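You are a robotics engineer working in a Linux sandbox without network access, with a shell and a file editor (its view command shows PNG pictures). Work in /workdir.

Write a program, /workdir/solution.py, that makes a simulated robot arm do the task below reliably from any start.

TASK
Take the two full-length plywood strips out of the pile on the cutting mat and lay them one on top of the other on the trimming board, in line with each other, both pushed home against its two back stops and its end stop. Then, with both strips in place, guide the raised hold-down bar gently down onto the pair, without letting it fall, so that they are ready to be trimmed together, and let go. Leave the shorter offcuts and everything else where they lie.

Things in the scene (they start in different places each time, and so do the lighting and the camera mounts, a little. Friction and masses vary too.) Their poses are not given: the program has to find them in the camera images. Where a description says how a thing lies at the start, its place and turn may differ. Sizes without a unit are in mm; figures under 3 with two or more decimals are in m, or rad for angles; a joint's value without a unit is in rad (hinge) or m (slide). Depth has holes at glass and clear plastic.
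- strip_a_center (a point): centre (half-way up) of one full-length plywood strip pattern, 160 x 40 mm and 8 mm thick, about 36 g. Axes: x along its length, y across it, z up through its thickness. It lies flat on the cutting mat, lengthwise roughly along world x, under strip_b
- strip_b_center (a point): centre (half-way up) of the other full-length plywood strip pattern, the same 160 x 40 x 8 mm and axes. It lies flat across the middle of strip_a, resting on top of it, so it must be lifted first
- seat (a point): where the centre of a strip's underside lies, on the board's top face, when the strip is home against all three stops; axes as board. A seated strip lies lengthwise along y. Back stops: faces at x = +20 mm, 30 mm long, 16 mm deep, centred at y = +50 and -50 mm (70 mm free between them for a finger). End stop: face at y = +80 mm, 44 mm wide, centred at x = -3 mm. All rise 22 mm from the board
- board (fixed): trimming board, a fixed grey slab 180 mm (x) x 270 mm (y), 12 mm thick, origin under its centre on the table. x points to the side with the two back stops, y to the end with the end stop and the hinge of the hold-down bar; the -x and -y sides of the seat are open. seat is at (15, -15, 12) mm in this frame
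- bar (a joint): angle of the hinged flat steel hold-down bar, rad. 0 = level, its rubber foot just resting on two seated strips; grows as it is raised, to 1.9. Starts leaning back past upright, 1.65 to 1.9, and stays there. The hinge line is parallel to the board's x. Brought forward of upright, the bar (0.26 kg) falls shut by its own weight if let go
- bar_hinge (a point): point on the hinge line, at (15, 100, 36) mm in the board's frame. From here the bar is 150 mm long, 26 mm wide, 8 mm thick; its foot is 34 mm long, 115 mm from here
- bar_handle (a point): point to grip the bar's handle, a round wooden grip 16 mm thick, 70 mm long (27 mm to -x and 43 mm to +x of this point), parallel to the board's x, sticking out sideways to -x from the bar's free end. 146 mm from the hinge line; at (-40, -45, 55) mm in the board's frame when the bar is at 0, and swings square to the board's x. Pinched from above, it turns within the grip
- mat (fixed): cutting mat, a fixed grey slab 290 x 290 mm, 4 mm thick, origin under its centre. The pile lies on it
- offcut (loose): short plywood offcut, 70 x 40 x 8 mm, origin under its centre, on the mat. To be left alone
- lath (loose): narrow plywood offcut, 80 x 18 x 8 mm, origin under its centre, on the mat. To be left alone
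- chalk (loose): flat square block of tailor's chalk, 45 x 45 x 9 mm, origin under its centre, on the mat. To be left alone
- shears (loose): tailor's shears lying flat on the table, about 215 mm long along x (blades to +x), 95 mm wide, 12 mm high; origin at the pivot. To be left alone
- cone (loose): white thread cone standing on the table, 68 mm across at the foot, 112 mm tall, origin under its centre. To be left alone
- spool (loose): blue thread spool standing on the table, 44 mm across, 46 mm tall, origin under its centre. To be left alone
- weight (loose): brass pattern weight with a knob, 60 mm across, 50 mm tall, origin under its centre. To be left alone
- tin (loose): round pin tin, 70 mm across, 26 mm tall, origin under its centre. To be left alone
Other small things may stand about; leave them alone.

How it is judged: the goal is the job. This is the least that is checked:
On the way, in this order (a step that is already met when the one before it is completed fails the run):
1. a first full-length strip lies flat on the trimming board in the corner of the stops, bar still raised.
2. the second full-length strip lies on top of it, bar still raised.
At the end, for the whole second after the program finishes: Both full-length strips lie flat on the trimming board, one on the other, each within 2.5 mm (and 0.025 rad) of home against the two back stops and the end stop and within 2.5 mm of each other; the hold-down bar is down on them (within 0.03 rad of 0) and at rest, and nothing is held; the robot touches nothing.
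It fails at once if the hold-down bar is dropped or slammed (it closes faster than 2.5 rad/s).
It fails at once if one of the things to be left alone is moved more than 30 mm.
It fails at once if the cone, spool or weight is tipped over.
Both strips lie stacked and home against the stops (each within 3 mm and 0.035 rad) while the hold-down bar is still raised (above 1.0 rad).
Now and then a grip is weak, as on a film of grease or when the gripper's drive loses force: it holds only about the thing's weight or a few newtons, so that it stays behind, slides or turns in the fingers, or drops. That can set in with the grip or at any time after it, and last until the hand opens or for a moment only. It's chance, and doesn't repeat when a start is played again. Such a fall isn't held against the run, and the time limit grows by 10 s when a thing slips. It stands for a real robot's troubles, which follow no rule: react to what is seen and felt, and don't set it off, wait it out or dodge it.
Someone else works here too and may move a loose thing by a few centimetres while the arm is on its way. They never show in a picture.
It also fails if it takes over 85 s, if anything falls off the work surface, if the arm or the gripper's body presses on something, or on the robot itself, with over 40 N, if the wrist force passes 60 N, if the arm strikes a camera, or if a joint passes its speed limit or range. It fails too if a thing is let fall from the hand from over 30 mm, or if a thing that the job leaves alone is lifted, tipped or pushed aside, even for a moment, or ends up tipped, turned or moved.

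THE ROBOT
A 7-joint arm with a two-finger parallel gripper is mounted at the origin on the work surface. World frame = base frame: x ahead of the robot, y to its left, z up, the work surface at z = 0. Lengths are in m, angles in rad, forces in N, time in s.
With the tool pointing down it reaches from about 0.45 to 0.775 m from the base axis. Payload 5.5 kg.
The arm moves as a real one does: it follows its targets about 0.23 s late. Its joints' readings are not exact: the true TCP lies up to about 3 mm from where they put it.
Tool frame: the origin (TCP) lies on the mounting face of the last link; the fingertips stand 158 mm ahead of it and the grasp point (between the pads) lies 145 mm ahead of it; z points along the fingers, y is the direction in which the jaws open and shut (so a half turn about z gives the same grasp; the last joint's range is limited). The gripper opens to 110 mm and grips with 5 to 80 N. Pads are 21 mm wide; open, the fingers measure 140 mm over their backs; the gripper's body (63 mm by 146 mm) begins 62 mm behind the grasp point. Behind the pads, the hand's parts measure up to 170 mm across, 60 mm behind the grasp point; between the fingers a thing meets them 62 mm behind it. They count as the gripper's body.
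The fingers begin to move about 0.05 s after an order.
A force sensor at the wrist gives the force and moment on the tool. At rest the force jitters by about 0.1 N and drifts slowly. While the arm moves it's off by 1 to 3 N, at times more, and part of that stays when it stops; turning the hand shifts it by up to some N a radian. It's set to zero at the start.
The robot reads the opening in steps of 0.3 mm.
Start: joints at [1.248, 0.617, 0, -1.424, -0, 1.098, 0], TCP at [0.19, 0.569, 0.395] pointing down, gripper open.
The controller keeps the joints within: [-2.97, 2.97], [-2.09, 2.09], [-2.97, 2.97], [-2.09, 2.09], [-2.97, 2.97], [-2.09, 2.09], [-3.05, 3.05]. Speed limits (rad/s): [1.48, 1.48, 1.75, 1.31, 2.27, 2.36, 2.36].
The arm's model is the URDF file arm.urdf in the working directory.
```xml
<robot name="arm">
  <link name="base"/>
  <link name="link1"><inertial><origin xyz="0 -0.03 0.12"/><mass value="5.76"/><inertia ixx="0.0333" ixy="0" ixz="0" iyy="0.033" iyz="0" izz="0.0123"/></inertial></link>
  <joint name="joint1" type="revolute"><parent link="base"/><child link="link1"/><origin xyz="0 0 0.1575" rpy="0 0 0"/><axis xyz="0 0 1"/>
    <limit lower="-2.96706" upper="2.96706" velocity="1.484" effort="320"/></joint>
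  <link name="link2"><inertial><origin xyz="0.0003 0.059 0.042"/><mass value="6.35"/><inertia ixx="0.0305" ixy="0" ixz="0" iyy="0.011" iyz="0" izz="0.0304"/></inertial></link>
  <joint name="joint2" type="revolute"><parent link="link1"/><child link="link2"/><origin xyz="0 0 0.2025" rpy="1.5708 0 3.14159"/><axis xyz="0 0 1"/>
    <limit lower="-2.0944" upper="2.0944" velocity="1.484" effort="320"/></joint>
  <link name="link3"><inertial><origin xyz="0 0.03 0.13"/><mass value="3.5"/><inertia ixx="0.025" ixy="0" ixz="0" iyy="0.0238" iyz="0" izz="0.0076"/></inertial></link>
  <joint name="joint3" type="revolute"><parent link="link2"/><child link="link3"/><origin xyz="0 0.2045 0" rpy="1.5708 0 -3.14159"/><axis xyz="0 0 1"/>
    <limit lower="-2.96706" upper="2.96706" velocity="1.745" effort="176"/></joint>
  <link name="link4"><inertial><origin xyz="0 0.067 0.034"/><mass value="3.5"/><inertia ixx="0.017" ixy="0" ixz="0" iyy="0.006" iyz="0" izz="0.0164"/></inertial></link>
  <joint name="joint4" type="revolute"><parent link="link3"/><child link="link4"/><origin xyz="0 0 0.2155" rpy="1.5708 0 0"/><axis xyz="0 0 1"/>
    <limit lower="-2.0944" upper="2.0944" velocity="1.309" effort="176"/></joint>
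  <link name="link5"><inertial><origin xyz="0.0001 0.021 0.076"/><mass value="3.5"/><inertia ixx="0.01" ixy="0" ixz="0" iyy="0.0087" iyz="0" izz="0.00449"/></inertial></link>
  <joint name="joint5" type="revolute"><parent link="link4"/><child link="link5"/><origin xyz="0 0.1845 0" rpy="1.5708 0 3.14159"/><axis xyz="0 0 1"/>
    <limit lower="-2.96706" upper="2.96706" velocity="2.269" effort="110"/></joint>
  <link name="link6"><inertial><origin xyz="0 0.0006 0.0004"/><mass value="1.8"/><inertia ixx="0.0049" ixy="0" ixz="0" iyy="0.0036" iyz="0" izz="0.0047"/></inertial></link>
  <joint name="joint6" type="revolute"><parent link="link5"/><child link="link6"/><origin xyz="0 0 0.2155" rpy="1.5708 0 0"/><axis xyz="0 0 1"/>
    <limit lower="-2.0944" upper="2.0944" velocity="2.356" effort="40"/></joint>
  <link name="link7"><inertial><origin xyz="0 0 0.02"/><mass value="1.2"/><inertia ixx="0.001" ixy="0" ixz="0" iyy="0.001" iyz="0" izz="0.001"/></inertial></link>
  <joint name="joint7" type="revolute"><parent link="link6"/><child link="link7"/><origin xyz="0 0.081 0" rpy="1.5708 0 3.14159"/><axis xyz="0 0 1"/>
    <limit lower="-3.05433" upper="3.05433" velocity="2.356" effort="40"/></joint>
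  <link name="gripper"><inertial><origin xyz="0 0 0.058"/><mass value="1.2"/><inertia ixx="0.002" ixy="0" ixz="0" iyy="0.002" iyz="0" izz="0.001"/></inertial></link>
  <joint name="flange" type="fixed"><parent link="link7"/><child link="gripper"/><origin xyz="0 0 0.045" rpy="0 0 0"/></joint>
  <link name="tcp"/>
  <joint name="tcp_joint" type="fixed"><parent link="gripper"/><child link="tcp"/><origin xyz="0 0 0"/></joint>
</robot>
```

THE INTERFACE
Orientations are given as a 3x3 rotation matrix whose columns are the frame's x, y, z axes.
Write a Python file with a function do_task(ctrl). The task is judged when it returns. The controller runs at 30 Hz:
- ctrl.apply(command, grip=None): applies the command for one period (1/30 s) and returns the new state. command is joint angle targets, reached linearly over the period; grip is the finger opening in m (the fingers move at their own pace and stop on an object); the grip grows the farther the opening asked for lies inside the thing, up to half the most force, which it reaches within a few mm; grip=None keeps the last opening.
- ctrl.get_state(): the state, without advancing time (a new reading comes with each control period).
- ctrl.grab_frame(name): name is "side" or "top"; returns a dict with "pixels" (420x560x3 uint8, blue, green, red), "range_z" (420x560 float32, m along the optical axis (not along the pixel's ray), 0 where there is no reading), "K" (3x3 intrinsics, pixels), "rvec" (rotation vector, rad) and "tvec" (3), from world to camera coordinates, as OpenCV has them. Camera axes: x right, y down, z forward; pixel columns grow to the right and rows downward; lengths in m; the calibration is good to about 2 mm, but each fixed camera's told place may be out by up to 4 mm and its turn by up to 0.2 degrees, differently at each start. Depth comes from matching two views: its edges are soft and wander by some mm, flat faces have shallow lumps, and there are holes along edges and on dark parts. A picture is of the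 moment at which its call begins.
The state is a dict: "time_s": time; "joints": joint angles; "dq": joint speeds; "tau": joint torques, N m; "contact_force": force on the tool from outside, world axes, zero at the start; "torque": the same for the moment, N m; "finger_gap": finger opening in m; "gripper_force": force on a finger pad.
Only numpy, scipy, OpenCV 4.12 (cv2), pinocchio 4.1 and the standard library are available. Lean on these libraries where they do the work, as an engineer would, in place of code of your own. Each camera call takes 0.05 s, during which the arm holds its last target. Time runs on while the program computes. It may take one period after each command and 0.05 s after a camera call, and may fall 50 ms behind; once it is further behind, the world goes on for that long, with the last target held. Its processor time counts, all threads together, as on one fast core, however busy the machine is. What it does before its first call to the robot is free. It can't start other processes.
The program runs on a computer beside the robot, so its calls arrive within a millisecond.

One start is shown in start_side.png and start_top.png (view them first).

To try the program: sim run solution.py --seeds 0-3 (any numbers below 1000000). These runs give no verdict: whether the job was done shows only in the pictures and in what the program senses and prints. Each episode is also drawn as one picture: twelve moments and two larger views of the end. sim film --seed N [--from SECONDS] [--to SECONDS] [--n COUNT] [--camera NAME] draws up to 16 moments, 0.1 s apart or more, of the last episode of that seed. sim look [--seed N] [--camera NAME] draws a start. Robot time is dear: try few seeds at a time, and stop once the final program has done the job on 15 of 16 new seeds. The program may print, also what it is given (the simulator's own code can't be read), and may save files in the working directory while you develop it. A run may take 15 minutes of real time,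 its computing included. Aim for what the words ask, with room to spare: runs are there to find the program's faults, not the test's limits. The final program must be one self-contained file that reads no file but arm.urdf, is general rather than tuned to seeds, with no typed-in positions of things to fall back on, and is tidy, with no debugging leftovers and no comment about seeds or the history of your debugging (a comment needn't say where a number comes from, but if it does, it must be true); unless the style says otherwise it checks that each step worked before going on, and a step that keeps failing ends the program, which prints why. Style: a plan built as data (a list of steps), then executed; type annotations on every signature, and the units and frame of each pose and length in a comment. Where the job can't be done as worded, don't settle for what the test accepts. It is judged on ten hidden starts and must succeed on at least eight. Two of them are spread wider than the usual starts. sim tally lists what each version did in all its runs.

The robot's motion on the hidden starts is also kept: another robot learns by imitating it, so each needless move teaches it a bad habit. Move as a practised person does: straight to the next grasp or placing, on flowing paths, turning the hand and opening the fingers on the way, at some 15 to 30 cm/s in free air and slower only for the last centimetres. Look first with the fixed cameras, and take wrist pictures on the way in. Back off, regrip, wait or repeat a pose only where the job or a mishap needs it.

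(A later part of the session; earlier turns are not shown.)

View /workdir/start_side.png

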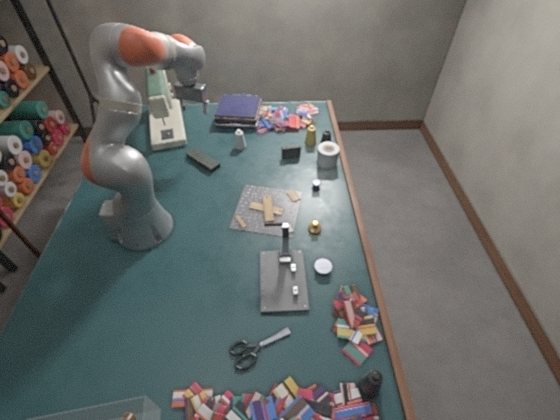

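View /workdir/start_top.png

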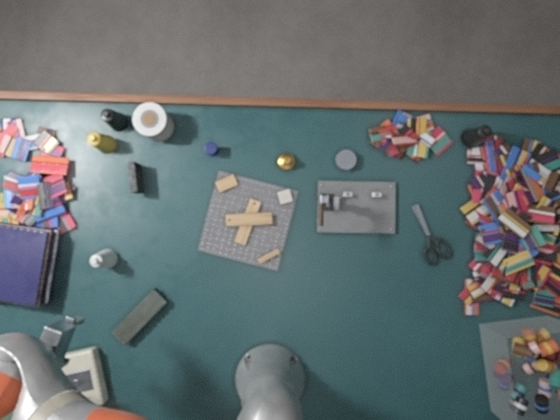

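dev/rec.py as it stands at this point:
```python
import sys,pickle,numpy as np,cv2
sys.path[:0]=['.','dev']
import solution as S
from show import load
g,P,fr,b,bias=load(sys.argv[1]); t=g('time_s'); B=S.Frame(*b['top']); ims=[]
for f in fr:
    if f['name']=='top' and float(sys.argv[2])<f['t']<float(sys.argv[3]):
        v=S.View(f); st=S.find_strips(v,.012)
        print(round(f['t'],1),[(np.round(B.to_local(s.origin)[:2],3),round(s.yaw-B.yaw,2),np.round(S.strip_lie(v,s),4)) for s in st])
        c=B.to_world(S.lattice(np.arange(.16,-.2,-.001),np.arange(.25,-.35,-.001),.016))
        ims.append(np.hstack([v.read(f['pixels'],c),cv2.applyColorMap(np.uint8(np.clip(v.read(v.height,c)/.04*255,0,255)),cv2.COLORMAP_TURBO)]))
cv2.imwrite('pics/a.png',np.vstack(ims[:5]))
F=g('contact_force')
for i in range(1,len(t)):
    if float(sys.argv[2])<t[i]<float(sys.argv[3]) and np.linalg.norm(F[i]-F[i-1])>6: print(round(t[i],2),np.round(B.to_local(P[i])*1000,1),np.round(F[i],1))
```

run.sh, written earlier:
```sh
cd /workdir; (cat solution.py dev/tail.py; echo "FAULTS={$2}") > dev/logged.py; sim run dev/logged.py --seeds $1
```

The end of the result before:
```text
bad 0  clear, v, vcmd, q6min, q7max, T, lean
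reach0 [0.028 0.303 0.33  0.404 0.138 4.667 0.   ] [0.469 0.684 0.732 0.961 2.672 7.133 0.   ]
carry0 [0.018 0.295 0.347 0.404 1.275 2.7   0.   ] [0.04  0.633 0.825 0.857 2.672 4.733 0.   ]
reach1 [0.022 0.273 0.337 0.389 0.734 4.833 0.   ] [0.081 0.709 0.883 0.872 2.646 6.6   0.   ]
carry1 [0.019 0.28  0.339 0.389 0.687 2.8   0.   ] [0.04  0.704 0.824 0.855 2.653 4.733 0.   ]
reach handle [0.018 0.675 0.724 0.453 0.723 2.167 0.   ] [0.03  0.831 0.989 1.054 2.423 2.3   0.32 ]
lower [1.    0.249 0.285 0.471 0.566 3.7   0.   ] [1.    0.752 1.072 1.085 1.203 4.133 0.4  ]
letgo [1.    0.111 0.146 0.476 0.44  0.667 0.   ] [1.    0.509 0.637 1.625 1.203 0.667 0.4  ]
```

```bash
cd /workdir; sed -n 395,1140p solution.py
```

```bash
cd /workdir; sh dev/run.sh 5 "'carry strip 1':('weak',0.9,0.25,0.039995),'carry strip 2':('weak',2.15,0.3,0.0402)"; python3 dev/rec.py 79200 5 80 | grep '\[('; cp pics/a.png pics/b.png;  sh dev/run.sh 7 "'grip strip 1':('weak',0,0.6,0.03998),'push strip 1 home':('weak',0.3,4,0.04003),'carry strip 2':('weak',1.6,0.3,0.0402)"
```

```text


def seat_gap(view: View, board: Frame, layers: int) -> float | None:
    """How far (m) the stack sticks out from its home outline; None if that cannot be seen."""
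    seat = Frame(board.to_world(SEAT), board.yaw)
    points, normals = outline((STRIP_WIDTH, STRIP_LENGTH))
    offsets, contrast, seen = edge_offsets(
        view, view.warmth, seat.to_world(points + WOOD_HALO * normals), normals @ seat.axes,
        layers * STRIP_THICKNESS)
    low, high = points[:, 1] < -0.04, points[:, 1] > 0.03
    open_end, open_side = normals[:, 1] < 0, normals[:, 0] < 0
    needed = [open_end & seen, open_side & low & seen]
    if any(part.sum() < 4 for part in needed):
        return None
    edge = contrast > 6.0
    if any(edge[part].mean() < 0.5 for part in needed):
        return np.inf
    end, back = normals[:, 1] > 0, normals[:, 0] > 0
    others = [part & seen & edge for part in (open_side & high, back & low, back & high, end)]
    return max(float(np.median(offsets[part])) for part in needed + others if part.sum() >= 4)


# ------------------------------------------------------------------------------------- motion

@dataclass
class Track:
    """Hand poses, one for each control period."""
    poses: Array

    @property
    def times(self) -> Array:
        return np.arange(len(self.poses)) * PERIOD

    def at(self, time: float) -> Array:
        return np.array([np.interp(time, self.times, column) for column in self.poses.T])

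    def time_within(self, distance: float) -> float:
        """When (s) the hand comes within a distance (m) of its goal for good."""
        far = np.linalg.norm(self.poses[:, :3] - self.poses[-1, :3], axis=1) > distance
        return float(self.times[far][-1]) if far.any() else 0.0

    def bend(self, change: Array, start: float, end: float) -> None:
        """Change the goal, blending the change in between two times (s)."""
        self.poses = self.poses + np.outer(ease((self.times - start) / (end - start)), change)


def path_lengths(poses: Array) -> Array:
    """Distance (m) along hand poses, a radian of turn counting as 0.12 m."""
    steps = np.diff(poses, axis=0) * [1.0, 1.0, 1.0, 0.12, 0.12, 0.12]
    return np.r_[0.0, np.cumsum(np.linalg.norm(steps, axis=1) + 1e-9)]


def resample(poses: Array, spacing: float) -> Array:
    """Evenly spaced (m) hand poses along a polyline of hand poses."""
    lengths = path_lengths(poses)
    places = np.linspace(0.0, lengths[-1], max(int(lengths[-1] / spacing), 8))
    return np.array([np.interp(places, lengths, column) for column in poses.T]).T


def safe_heights(poses: Array, obstacles: Array, boxes: Sequence[tuple[float, ...]]) -> Array:
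    """The least fingertip height (m) at which the hand clears points (m, world) at each pose."""
    dx, dy = (obstacles[:, i] - poses[:, i, None] for i in (0, 1))
    c, s = np.cos(poses[:, 3:4]), np.sin(poses[:, 3:4])
    along, across = np.abs(c * dx + s * dy), np.abs(c * dy - s * dx)
    needs = [np.where((along < half_x + CLEARANCE) & (across < half_y + CLEARANCE),
                      obstacles[:, 2] - rise + 1.5 * CLEARANCE, 0.0).max(axis=1)
             for half_x, half_y, rise in boxes]
    return np.max(needs, axis=0)


def transfer_path(start: Array, goal: Array, obstacles: Array,
                  boxes: Sequence[tuple[float, ...]], land: bool = True) -> Array:
    """Hand poses on a rounded arch over the obstacles; to `land`, it comes straight down.

    Seen from above it is straight, or bows just enough to stay out of the arm's inner limit.
    """
    share = np.linspace(0.0, 1.0, 60)
    arch = start + np.outer(ease(share), goal - start)
    line = start[:2] + np.outer(share, goal[:2] - start[:2])
    radius = np.linalg.norm(line, axis=1)
    shortfall = np.clip(min(radius[0], radius[-1], INNER_REACH) - radius, 0.0, None)
    bow = 4 * share * (1 - share)
    arch[:, :2] = line * (1 + bow * np.max(shortfall[1:-1] / bow[1:-1]) / radius)[:, None]

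    floor = safe_heights(arch, obstacles, boxes)
    floor[0] = max(floor[0], start[2], min(start[2], SEAT[2] + STRIP_THICKNESS) + LIFT)
    floor[-1] = max(floor[-1], goal[2] + land * LIFT)
    bulge = min(ARCH, 0.1 * np.linalg.norm(goal[:2] - start[:2])) * np.sin(np.pi * share)
    floor = np.maximum(floor, np.interp(share, [0, 1], floor[[0, -1]]) + bulge)
    corners = np.sort(ConvexHull(np.c_[np.r_[share, 0, 1], np.r_[floor, -1, -1]]).vertices)[:-2]
    arch[:, 2] = np.interp(share, share[corners], floor[corners])

    path = resample(np.vstack([start, arch, goal]), 0.001)
    padded = np.pad(path, ((120, 120), (0, 0)), mode="reflect", reflect_type="odd")
    return gaussian_filter1d(padded, 28.0, axis=0)[120:-120]


class Arm:
    """The arm and its gripper, driven by hand poses."""

    def __init__(self, ctrl: Any) -> None:
        self._model = pin.buildModelFromUrdf("arm.urdf")
        self._data = self._model.createData()
        self._tcp = self._model.getFrameId("tcp")
        self._ctrl = ctrl
        self.state = ctrl.get_state()
        self.joints = np.array(self.state["joints"], float)  # rad, of the pose last sent
        tip, rotation = self._forward(self.joints)
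        self.pose = np.r_[tip, np.arctan2(rotation[1, 0], rotation[0, 0]), 0.0, 0.0]  # last sent
        self._tips = deque([tip, tip], maxlen=2)  # m, world, as measured
        self._forces = deque([np.array(self.state["contact_force"])], maxlen=13)  # N, world
        self._gaps: deque[float] = deque(maxlen=13)  # m, between the fingers
        self.opening = float(self.state["finger_gap"])  # m, asked of the fingers
        self.grip_rule: Callable[[], None] | None = None  # minds the grip, once a period

    def _forward(self, joints: Array) -> tuple[Array, Array]:
        """The fingertips' midpoint (m) and the tool's rotation, world frame."""
        pin.framesForwardKinematics(self._model, self._data, joints)
        tcp = self._data.oMf[self._tcp]
        return tcp.translation + FINGERTIP * tcp.rotation[:, 2], tcp.rotation.copy()

    def solve(self, pose: Array, joints: Array) -> Array:
        """Joint angles (rad) for a hand pose, near the given ones, with the elbow kept upright."""
        rotation = hand_rotation(pose)
        position = pose[:3] - FINGERTIP * rotation[:, 2]
        joints, moving = joints.copy(), [0, 1, 3, 4, 5, 6]
        for _ in range(40):
            pin.framesForwardKinematics(self._model, self._data, joints)
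            tcp = self._data.oMf[self._tcp]
            error = np.r_[position - tcp.translation, pin.log3(rotation @ tcp.rotation.T)]
            if np.abs(error).max() < 1e-6:
                if np.all(np.abs(joints) < self._model.upperPositionLimit - 0.02):
                    return joints
                break
            jacobian = pin.computeFrameJacobian(
                self._model, self._data, joints, self._tcp, pin.LOCAL_WORLD_ALIGNED)[:, moving]
            step = np.linalg.solve(jacobian.T @ jacobian + 1e-6 * np.eye(6), jacobian.T @ error)
            joints[moving] += step / max(1.0, np.abs(step).max() / 0.3)
        raise Setback(f"the point {np.round(pose[:3], 3)} is out of reach")

    def solve_path(self, poses: Sequence[Array]) -> Array:
        """Joint angles (rad) for hand poses taken one after the other from here."""
        joints = [self.joints]
        for pose in poses:
            joints.append(self.solve(pose, joints[-1]))
        return np.array(joints[1:])

    def can_reach(self, poses: Sequence[Array]) -> bool:
        try:
            self.solve_path(poses)
        except Setback:
            return False
        return True

    def nearest_yaw(self, yaw: float, point: Array) -> float:
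        """Of the equal hand yaws (rad) at a point (m, world), the easiest for the last joint."""
        swing = np.arctan2(point[1], point[0]) - np.arctan2(self.pose[1], self.pose[0])
        turns = half_turns_off(yaw - self.pose[3]) + np.pi * np.arange(-1, 2)
        last_joint = self.joints[6] + swing - turns
        effort = np.abs(turns) + 0.3 * np.abs(last_joint) + 10 * (np.abs(last_joint) > 2.7)
        return float(self.pose[3] + turns[np.argmin(effort)])

    def timed(self, path: Array, speed: float, slow: Sequence[tuple[float, float]] = ()) -> Track:
        """Time a path of hand poses. `slow` holds (m before its end, m/s from there on)."""
        path = resample(path, 0.0005)
        lengths = path_lengths(path)
        limit = np.full(len(path), speed)
        for distance, slow_speed in slow:
            ahead = np.clip(lengths[-1] - distance - lengths, 0.0, None)
            limit = np.minimum(limit, slow_speed + 6.0 * ahead)

        heading = np.gradient(path[:, :3], lengths, axis=0)
        bend = uniform_filter1d(np.linalg.norm(np.gradient(heading, lengths, axis=0), axis=1), 21)
        limit = np.minimum(limit, np.sqrt(2 * ACCELERATION / (bend + 1e-6)))

        knots = np.linspace(0, len(path) - 1, len(path) // 40 + 3).astype(int)
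        rates = np.gradient(self.solve_path(path[knots]), lengths[knots], axis=0)
        rates = np.abs(rates) / self._model.velocityLimit
        limit = np.minimum(limit, 0.7 / np.interp(lengths, lengths[knots], rates.max(axis=1) + 1e-6))

        squared, gain = np.r_[0.0, limit[1:-1] ** 2, 0.0], 2 * ACCELERATION * lengths
        squared = np.minimum.accumulate(squared - gain) + gain
        squared = np.minimum.accumulate((squared + gain)[::-1])[::-1] - gain
        speeds = np.sqrt(np.clip(squared, 1e-12, None))
        times = np.r_[0.0, np.cumsum(2 * np.diff(lengths) / (speeds[1:] + speeds[:-1]))]
        ticks = np.arange(-2, times[-1] / PERIOD + 3) * PERIOD
        places = uniform_filter1d(np.interp(ticks, times, lengths), 5, mode="nearest")
        return Track(np.array([np.interp(places, lengths, column) for column in path.T]).T)

    def look(self, camera: str) -> View:
        return View(self._ctrl.grab_frame(camera))

    def send(self, pose: Array, span: float = PERIOD) -> None:
        """Run one period towards a hand pose that lies `span` (s) of motion after the last."""
        joints = self.solve(pose, self.joints)
        self.state = self._ctrl.apply(joints + LEAD / span * (joints - self.joints), self.opening)
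        self.pose, self.joints = pose, joints
        self._tips.append(self._forward(np.array(self.state["joints"]))[0])
        self._forces.append(np.array(self.state["contact_force"]))
        self._gaps.append(self.state["finger_gap"])

    def hold(self, duration: float) -> None:
        for _ in range(round(duration / PERIOD)):
            self.send(self.pose)
            if self.grip_rule:
                self.grip_rule()

    def move_fingers(self, opening: float, speed: float) -> None:
        """Open or close to an opening (m) at a speed (m/s), the arm standing still."""
        count = int(abs(opening - self.opening) / (speed * PERIOD)) + 2
        for self.opening in np.linspace(self.opening, opening, count)[1:]:
            self.send(self.pose)

    def follow(self, track: Track, feel: Array | None = None, feel_within: float = 1.0,
               glances: Sequence[tuple[float, Callable[[float], None]]] = (),
               touch: float = TOUCH_FORCE, bump: float = BUMP_FORCE) -> bool:
        """Follow a track; True if a touch ended it early.

        A touch is a jolt of `touch` N against the world direction `feel`, over the last
        `feel_within` m. Any other jolt of `bump` N is a setback. A glance is a time (s) and a look
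        to take then.
        """
        glances = sorted(glances, key=lambda glance: glance[0])
        time, owed = 0.0, 0.0
        end = track.times[-1] + (3 * PERIOD if feel is not None else 0.0)
        while time < end:
            # A picture holds the target, so half of its time is made up before it and half after.
            glancing = bool(glances) and glances[0][0] <= time and not owed
            span = PERIOD + owed + glancing * CAMERA_TIME / 2
            time, owed = time + span, glancing * CAMERA_TIME / 2
            self.send(track.at(time), span)

            jolt = self._forces[-1] - np.median(self._forces, axis=0)
            if feel is not None and np.linalg.norm(self._tips[-1] - track.poses[-1, :3]) < feel_within:
                # Fingers that have lost their force are pushed open before the wrist feels much.
                give = (self._gaps[-1] - min(self._gaps)) / 2 if self.grip_rule else 0.0
                if -jolt @ feel > touch or give > 0.0007:
                    self._stop_at_contact(feel, give)
                    return True
            if np.linalg.norm(jolt) > bump:
                self._stop_at_contact(-jolt / np.linalg.norm(jolt), 0.002)
                raise Bump("the hand ran into something")
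            try:
                if self.grip_rule:
                    self.grip_rule()
                if glancing:
                    glances.pop(0)[1](time)
            except Setback:
                for pace in np.linspace(0.85, 0.0, 7):
                    time += pace * PERIOD
                    self.send(track.at(time))
                raise
        return False

    def _stop_at_contact(self, direction: Array, back: float) -> None:
        """Return along a direction (world) to `back` m short of where the hand last moved freely."""
        overshoot = (self.pose[:3] - self._tips[0]) @ direction + back
        self.send(shifted(self.pose, -overshoot * direction))
        for _ in range(3):
            self.send(self.pose)
        self._gaps.clear()

    def line(self, shift: Array, speed: float) -> Track:
        """A straight move by a vector (m, world)."""
        return self.timed(np.array([self.pose, shifted(self.pose, shift)]), speed)

    def probe(self, direction: Array, distance: float, speed: float) -> bool:
        """Creep along a world direction for at most a distance (m); True if something was met."""
        return self.follow(self.line(direction * max(distance, 0.001), speed), feel=direction)


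# ------------------------------------------------------------------------------------ the job

@dataclass
class Grasp:
    """Where to take a strip."""
    strip: Frame  # as the top camera has it
    doubt: float  # m by which the strip's height may be wrong
    spot: Array = field(default_factory=lambda: np.zeros(3))  # m, strip frame: between the tips
    slope: float = 0.0  # rad, rise along the strip
    in_seat: bool = False  # all that lies at the stops is taken, to square it and push it home


class Job:
    """What is known of the scene, and the steps that change it. Layer 0 is the lower strip."""

    def __init__(self, ctrl: Any) -> None:
        self.arm = Arm(ctrl)
        self.boards: dict[str, Frame] = {}  # the board's frame as each camera has it
        self.bar_angle: float | None = None  # rad; None once the hand may have moved the bar
        self.swing = np.zeros((0, 6))  # hand poses that bring the bar down
        self.obstacles = np.zeros((0, 3))  # m, world
        self.pile: list[Frame] = []  # strips that the hand has not touched yet, top one first
< truncated lines 294-461 >
...blocked + 0.12 * np.abs(spot[:2]).sum()

        spots = lattice(np.linspace(-0.056, 0.056, 15), [-0.008, 0.0, 0.008], 0.0).reshape(-1, 3)
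        spots[:, 2] = slope * spots[:, 0]
        return min(spots, key=cost)

    def reach(self, layer: int) -> None:
        """Bring the open fingers down astride the next strip until they feel what it lies on."""
        arm = self.arm
        arm.grip_rule, arm.opening = None, STRIP_OPENING
        in_pile = len(self.pile) == 2 - layer
        grasp = self.grasp = Grasp(self.pile[0], self.doubt) if in_pile else self._search(layer)
        self.mishap = not (in_pile or grasp.in_seat)
        if grasp.in_seat:
            arm.opening = STRIP_OPENING + 0.02
        point = grasp.strip.to_world(grasp.spot) + self.bias
        yaw = arm.nearest_yaw(grasp.strip.yaw, point)
        goal = np.r_[point - grasp.doubt * UP, yaw, 0.0, -grasp.slope * np.cos(yaw - grasp.strip.yaw)]
        depth = (1 + layer * grasp.in_seat) * STRIP_THICKNESS  # m that the fingers pass
        track = self._transfer(goal, ((depth + 2 * grasp.doubt, CREEP_SPEED),
                                      (2 * grasp.doubt, TOUCH_SPEED)))
        glances = []
        if in_pile:
            glances = [(track.time_within(distance), partial(self._watch_strip, camera, track))
                       for camera, distance in (("top", 0.26), ("side", 0.13), ("side", 0.07))]
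            if layer == 1:
                glances += [(track.time_within(distance), partial(self._check_seat, 0, camera))
                            for camera, distance in (("top", 0.17), ("top", 0.05), ("side", 0.03))]
        try:
            touched = arm.follow(track, feel=-UP, feel_within=0.035, glances=glances)
            error = arm.pose[2] - point[2]  # m
            if error > grasp.doubt + 0.002:
                raise Bump("a finger came down on top of something")
        except Bump:
            self.pile, self.last_seen, self.grasp = self.pile[in_pile:], grasp.strip.origin, None
            self.bad_spots.append(grasp.strip.to_world(grasp.spot))
            raise
        self.last_seen = grasp.strip.origin
        if in_pile and touched:
            self.bias[2], self.doubt = self.bias[2] + error, 0.001
        arm.send(shifted(arm.pose, 0.0004 * UP))

    def _hold_strip(self, layer: int, force: float) -> None:
        """Keep a pad force (N) on the strip; squeeze if the grip fades, and notice if it is gone."""
        arm = self.arm
        if arm.state["finger_gap"] < STRIP_WIDTH - 0.003:
            arm.grip_rule = None
            raise Setback("the strip is not between the fingers", f"reach for strip {layer + 1}")
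        firm = arm.state["gripper_force"] > 1.5
        arm.opening = STRIP_WIDTH - (force / GRIP_STIFFNESS if firm else 0.006)
        self.last_seen = arm.pose[:3]

    def grip(self, layer: int) -> None:
        """Close on the strip and check that it is its width which is held."""
        arm = self.arm
        arm.move_fingers(STRIP_WIDTH - 0.002, 0.12)
        self.pile = self.pile[len(self.pile) == 2 - layer:]
        arm.grip_rule = partial(self._hold_strip, layer, STRIP_GRIP)
        arm.hold(0.2)
        if arm.state["finger_gap"] > STRIP_WIDTH + 0.003:
            raise Setback("the fingers did not close across the strip")
        if arm.state["gripper_force"] < STRIP_GRIP / 3:
            self.release()
            raise Setback("the grip is too weak to lift with", f"grip strip {layer + 1}")
        self._picked_along = Frame(arm.pose[:3], arm.pose[3]).axes[0]
        self._pick_bias = self.bias.copy()

    # ---- seating a strip

    def _home_pose(self, layer: int, yaw: float) -> Array:
        """The hand pose, at a yaw (rad), that should hold the strip home, before any bias."""
        grasp = self.grasp
        offset = grasp.spot[0] * (grasp.strip.axes[0] @ self._picked_along)  # m along the hand's x
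        seat = self.board.to_world(SEAT + (0 if grasp.in_seat else layer) * STRIP_THICKNESS * UP)
        return np.r_[Frame(seat, yaw).to_world([offset, 0.0, 0.0]), yaw, 0.0, 0.0]

    def carry(self, layer: int) -> None:
        """Bring the strip to just over its place, a little short of the stops."""
        arm = self.arm
        if self.grasp.in_seat:
            arm.follow(arm.line(0.001 * UP, CREEP_SPEED))
            return
        yaw = arm.nearest_yaw(self.board.yaw + np.pi / 2, self.board.to_world(SEAT))
        short = np.array([0.006 if self._touches else 0.012, 0.012, 0.0])  # m, board frame
        short += [self.spare_room, 2 * self.spare_room, -0.0015]
        goal = shifted(self._home_pose(layer, yaw), self.bias - short @ self.board.axes)
        # Held off its centre, the strip would put a finger on a back stop.
        awkward = abs(self.grasp.spot[0]) > 0.01
        if awkward:
            goal[:3] = self.board.to_world(REST) + self.bias
        track = self._transfer(goal, ((0.022, 0.06), (0.003, CREEP_SPEED)), loaded=True)
        try:
            # A strip that has turned in the fingers gives way softly, and is pressed level.
            if arm.follow(track, feel=-UP, feel_within=0.012, touch=10.0):
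                arm.send(shifted(arm.pose, 0.001 * UP))
        except Bump:
            self.spare_room += 0.008
            raise
        if awkward:
            self.release()
            self.grasp = None
            raise Setback("the strip was held off its centre and is taken afresh",
                          f"reach for strip {layer + 1}")

    def push_home(self, layer: int) -> None:
        """Slide the strip to the back stops, then along them to the end stop, and set it down."""
        arm = self.arm
        across, along, _ = self.board.axes
        home = self._home_pose(layer, arm.pose[3])[:3]
        back = arm.probe(across, (home - arm.pose[:3]) @ across + 0.012, PUSH_SPEED)
        end = arm.probe(along, (home - arm.pose[:3]) @ along + 0.012, PUSH_SPEED)
        if back:
            self._learn(across, (arm.pose[:3] - home) @ across)
        if back and end and not self.grasp.in_seat:
            # The strip also sits off the hand's centre by whatever bias was unknown at the pick.
            picked = self._picked_along * np.sign(np.sin(arm.pose[3] - self.board.yaw))
            self._learn(along - picked, (arm.pose[:3] - home) @ along - self._pick_bias @ picked)
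        if self.grasp.in_seat and layer == 1:
            # In a light grip the strip that is home slides, while the other one catches up.
            arm.grip_rule = partial(self._hold_strip, layer, 5.0)
            arm.hold(0.2)
            arm.follow(arm.line(along * min(self.gap + 0.003, 0.018), PUSH_SPEED), bump=30.0)
        self.stops_felt, self.seat_seen = back and end, False
        arm.probe(-UP, arm.pose[2] - home[2] - self.bias[2] + 0.0012, TOUCH_SPEED)

    def release(self) -> None:
        """Open the fingers and check that they have let go."""
        self.arm.grip_rule = None
        self.arm.move_fingers(HANDLE_OPENING, 0.12)
        self.arm.hold(PERIOD)
        if self.arm.state["finger_gap"] < STRIP_WIDTH + 0.004:
            raise Setback("the fingers did not open")

    def _check_seat(self, layer: int, camera: str, _time: float = 0.0) -> None:
        """Check in a picture, unless that has been done, that the strips laid so far are home."""
        if self.seat_seen:
            return
        view = self.arm.look(camera)
        gap = seat_gap(view, self.boards[camera], layer + 1)
        print("GAP", layer, camera, gap)
        if gap is None:
            return
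        self.gap, self.seat_seen = gap, True
        # The picture is good to about 1.5 mm, so it has the last word only where touch is unsure.
        sure = self.stops_felt and not (self.mishap and layer == 1)
        missing = layer == 1 and not self.stops_felt and not all(
            self._at_seat(strip) for strip in find_strips(view, BOARD_THICKNESS))
        if missing or gap > (0.0027 if sure else 0.0015):
            self.last_seen, self.grasp = self.board.to_world(SEAT), None
            raise Setback(f"strip {layer + 1} is not home", f"reach for strip {layer + 1}")

    # ---- the bar

    def _plan_swing(self, start: float, yaw: float) -> Array:
        """Hand poses that take the handle from a bar angle (rad) to just past level.

        The hand tilts as the bar sinks, so that the handle can slide along the pads where the two
        arcs disagree, and leans to or from the base as little as keeps it within reach.
        """
        facing = np.cos(yaw - self.board.yaw)  # +1 or -1
        angles = np.linspace(start, -0.06, 61)
        shares = 1 - np.clip(angles, 0.0, None) / start
        points = self.board.to_world([handle_point(angle) for angle in angles]) + self.bias
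        for lean in sorted(np.linspace(-0.48, 0.48, 13), key=abs):
            for leans in (lean * ease(1.5 * shares), np.full(len(angles), lean)):
                swing = [drawn_back(np.r_[point, yaw, facing * share * BAR_TILT, facing * turn],
                                    -HANDLE_DEPTH) for point, share, turn in zip(points, shares, leans)]
                if self.arm.can_reach(swing[::3] + [drawn_back(swing[-1], DRAW_BACK + 0.005)]):
                    return np.array(swing)
        raise Setback("the bar's swing is out of reach")

    def reach_handle(self) -> None:
        """Bring the open fingers down astride the handle, checking the stack on the way."""
        arm = self.arm
        arm.grip_rule, arm.opening = None, HANDLE_OPENING
        if self.bar_angle is None:
            self._stand_aside(self.board.to_world(HINGE), 0.45)
            self.bar_angle = find_raised_bar(arm.look("top"), self.board)
        # The fingers close a little forward of it, so that they cannot jam it on its backstop.
        angle = self.bar_angle - 0.04
        yaw = arm.nearest_yaw(self.board.yaw, self.board.to_world(handle_point(angle)))
        self.swing = self._plan_swing(angle, yaw)
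        track = self._transfer(self.swing[0], ((0.025, 0.08),))
        arm.follow(track, glances=[
            (track.time_within(distance), partial(self._check_seat, 1, camera))
            for camera, distance in (("top", 0.045), ("side", 0.03))])
        if not (self.seat_seen or self.stops_felt):
            self._stand_aside(self.board.to_world(SEAT), 0.45)
            self._check_seat(1, "top")
            raise Setback("the stack had to be checked from further off")

    def _hold_handle(self) -> None:
        """Pinch lightly, giving way when the hand's arc and the handle's do not quite agree."""
        arm = self.arm
        force, tightest = arm.state["gripper_force"], HANDLE_THICKNESS - 0.001  # N, m
        if force < 0.1 and arm.state["finger_gap"] < tightest + 0.0004:
            arm.grip_rule = None
            raise Setback("the handle is not between the fingers", "reach for the handle")
        opening = arm.opening + 0.15 * (force - HANDLE_GRIP) / GRIP_STIFFNESS if force > 0.1 else 0.0
        arm.opening = float(np.clip(opening, tightest, HANDLE_THICKNESS + 0.006))

    def grip_handle(self) -> None:
        """Close gently on the handle and check that it is held."""
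        arm = self.arm
        self.bar_angle = None
        arm.move_fingers(HANDLE_THICKNESS - 0.0003, 0.08)
        arm.hold(0.15)
        arm.grip_rule = self._hold_handle
        for _ in range(15):
            if arm.state["gripper_force"] > 3 and arm.state["finger_gap"] < HANDLE_THICKNESS + 0.002:
                return
            arm.hold(PERIOD)
        arm.grip_rule = None
        arm.move_fingers(HANDLE_THICKNESS + 0.014, 0.08)
        raise Setback("the fingers got no firm hold of the handle")

    def lower_bar(self) -> None:
        """Swing the bar down until its foot is felt to rest on the strips."""
        arm = self.arm
        done = np.argmin(np.linalg.norm(self.swing[:, :3] - arm.pose[:3], axis=1))
        track = arm.timed(np.vstack([arm.pose, self.swing[done + 1:]]), BAR_SPEED,
                          ((0.014, CREEP_SPEED),))
        sinking = (handle_point(-0.01) - handle_point(0.01)) @ self.board.axes
        sinking /= np.linalg.norm(sinking)
        if not (arm.follow(track, feel=sinking, feel_within=0.02, bump=25.0)
                or arm.probe(sinking, 0.006, CREEP_SPEED)):
            raise Setback("the bar was not felt to land")

    def let_go(self) -> None:
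        """Open slowly at first, in case the handle still lies on a finger, and draw back."""
        arm = self.arm
        arm.grip_rule = None
        arm.move_fingers(arm.state["finger_gap"] + 0.006, 0.02)
        arm.move_fingers(0.036, 0.1)
        clear = drawn_back(self.swing[-1], DRAW_BACK)
        arm.follow(arm.timed(np.array([arm.pose, clear]), TRAVEL_SPEED))

    def check_bar(self) -> None:
        """See, unless the arm hides it, that the bar lies level over the strips."""
        view = self.arm.look("top")
        top = self.board.to_world(HINGE + lattice([0.0], np.linspace(-0.11, -0.03, 9), 0.004))
        seen = view.read(view.hidden, top) < 0.5
        if seen.sum() >= 4 and abs(np.median((view.read(view.height, top) - top[..., 2])[seen])) > 0.008:
            raise Setback("the bar is not seen to lie on the strips")


@dataclass(frozen=True)
class Step:
    name: str
    action: Callable[[], None]
    redo: str  # the step to go back to if this one fails


def make_plan(job: Job) -> list[Step]:
    plan = [Step("survey", job.survey, "survey")]
    for layer in (0, 1):
        strip = f"strip {layer + 1}"
        reach = f"reach for {strip}"
        plan += [Step(reach, partial(job.reach, layer), reach),
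                 Step(f"grip {strip}", partial(job.grip, layer), reach),
                 Step(f"carry {strip}", partial(job.carry, layer), f"carry {strip}"),
                 Step(f"push {strip} home", partial(job.push_home, layer), f"push {strip} home"),
                 Step(f"release {strip}", job.release, f"release {strip}")]
    reach = "reach for the handle"
    return plan + [Step(reach, job.reach_handle, reach),
                   Step("grip the handle", job.grip_handle, "grip the handle"),
                   Step("lower the bar", job.lower_bar, "lower the bar"),
                   Step("let go", job.let_go, "let go"),
                   Step("check the bar", job.check_bar, "check the bar")]


def execute(plan: list[Step], clock: Callable[[], float], tries: int = 5) -> None:
    """Run the steps in order, going back after a setback; give up on a step that keeps failing."""
    names = [step.name for step in plan]
    failures: Counter[str] = Counter()
    index = 0
    while index < len(plan):
        step = plan[index]
        try:
            step.action()
            print(f"{clock():5.1f} s  {step.name}: done")
            index += 1
        except Setback as setback:
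            print(f"{clock():5.1f} s  {step.name}: {setback}")
            failures[step.name] += 1
            if failures[step.name] == tries:
```

```text
seed 5: ran (46.43 s, 0.1 s of it while the program computed)
  peaks (forces smoothed over 0.04 s; joint_speed as a share of its limit): {'wrist_N': 29.18, 'joint_speed': 0.7}
  printed:
      0.0 s  survey: done
      4.7 s  reach for strip 1: done
      5.1 s  grip strip 1: done
    INJECT carry strip 1 ('weak', 0.9, 0.25, 0.039995)
      9.2 s  carry strip 1: done
     12.2 s  push strip 1 home: done
     12.4 s  release strip 1: done
    GAP 0 top 0.0005147290845704188
     17.2 s  reach for strip 2: done
     17.7 s  grip strip 2: done
    INJECT carry strip 2 ('weak', 2.15, 0.3, 0.0402)
     20.5 s  carry strip 2: the strip is not between the fingers
     24.8 s  reach for strip 2: done
     25.2 s  grip strip 2: done
     28.5 s  carry strip 2: the strip was held off its centre and is taken afresh
     34.4 s  reach for strip 2: done
     34.8 s  grip strip 2: done
     36.8 s  carry strip 2: done
     39.3 s  push strip 2 home: done
     39.5 s  release strip 2: done
    GAP 1 top None
    GAP 1 side 0.000746641958735754
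     41.6 s  reach for the handle: the hand ran into something
     42.4 s  reach for the handle: the hand ran into something
     43.3 s  reach for the handle: the hand ran into something
     44.2 s  reach for the handle: the hand ran into something
     45.0 s  reach for the handle: the hand ran into something
    Giving up: 'reach for the handle' failed 5 times, last because the hand ran into something.
    tag 79200 bias [ 1.9 -0.2 -0.6] touch [ 2.  -2.3  1.9 -1.9] board [ 0.586 -0.181] -0.07
seed 5 drawn, picture: /workdir/pics/film_28_5.png
1 run
14.4 [(array([ 0.014, -0.017]), np.float64(1.57), array([ 0.0102, -0.0109])), (array([-0.123,  0.482]), np.float64(0.0), array([ 0.0027, -0.007 ]))]
14.8 [(array([ 0.014, -0.017]), np.float64(1.57), array([0.0104, 0.0078]))]
20.7 [(array([-0.083,  0.065]), np.float64(2.08), array([ 0.0098, -0.0353]))]
30.4 [(array([-0.065, -0.057]), np.float64(1.5), array([ 0.011 , -0.0074])), (array([ 0.014, -0.018]), np.float64(1.57), array([ 0.0093, -0.0102]))]
seed 7: ran (40.68 s, 0.09 s of it while the program computed)
  peaks (forces smoothed over 0.04 s; joint_speed as a share of its limit): {'wrist_N': 47.87, 'joint_speed': 0.39}
  printed:
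      0.0 s  survey: done
      5.0 s  reach for strip 1: done
    INJECT grip strip 1 ('weak', 0, 0.6, 0.03998)
      5.7 s  grip strip 1: the grip is too weak to lift with
      6.1 s  grip strip 1: done
      9.9 s  carry strip 1: done
    INJECT push strip 1 home ('weak', 0.3, 4, 0.04003)
     13.0 s  push strip 1 home: done
     13.2 s  release strip 1: done
    GAP 0 top 0.00028344601375906113
     17.6 s  reach for strip 2: done
     18.1 s  grip strip 2: done
    INJECT carry strip 2 ('weak', 1.6, 0.3, 0.0402)
     20.4 s  carry strip 2: the strip is not between the fingers
     23.9 s  reach for strip 2: a finger came down on top of something
     27.8 s  reach for strip 2: a finger came down on top of something
     31.6 s  reach for strip 2: a finger came down on top of something
     35.4 s  reach for strip 2: a finger came down on top of something
     39.3 s  reach for strip 2: a finger came down on top of something
    Giving up: 'reach for strip 2' failed 5 times, last because a finger came down on top of something.
    tag 73915 bias [ 1.1 -0.2 -0.6] touch [ 1.4 -1.2] board [ 0.57  -0.214] -0.08
seed 7 drawn, picture: /workdir/pics/film_29_7.png
1 run
```

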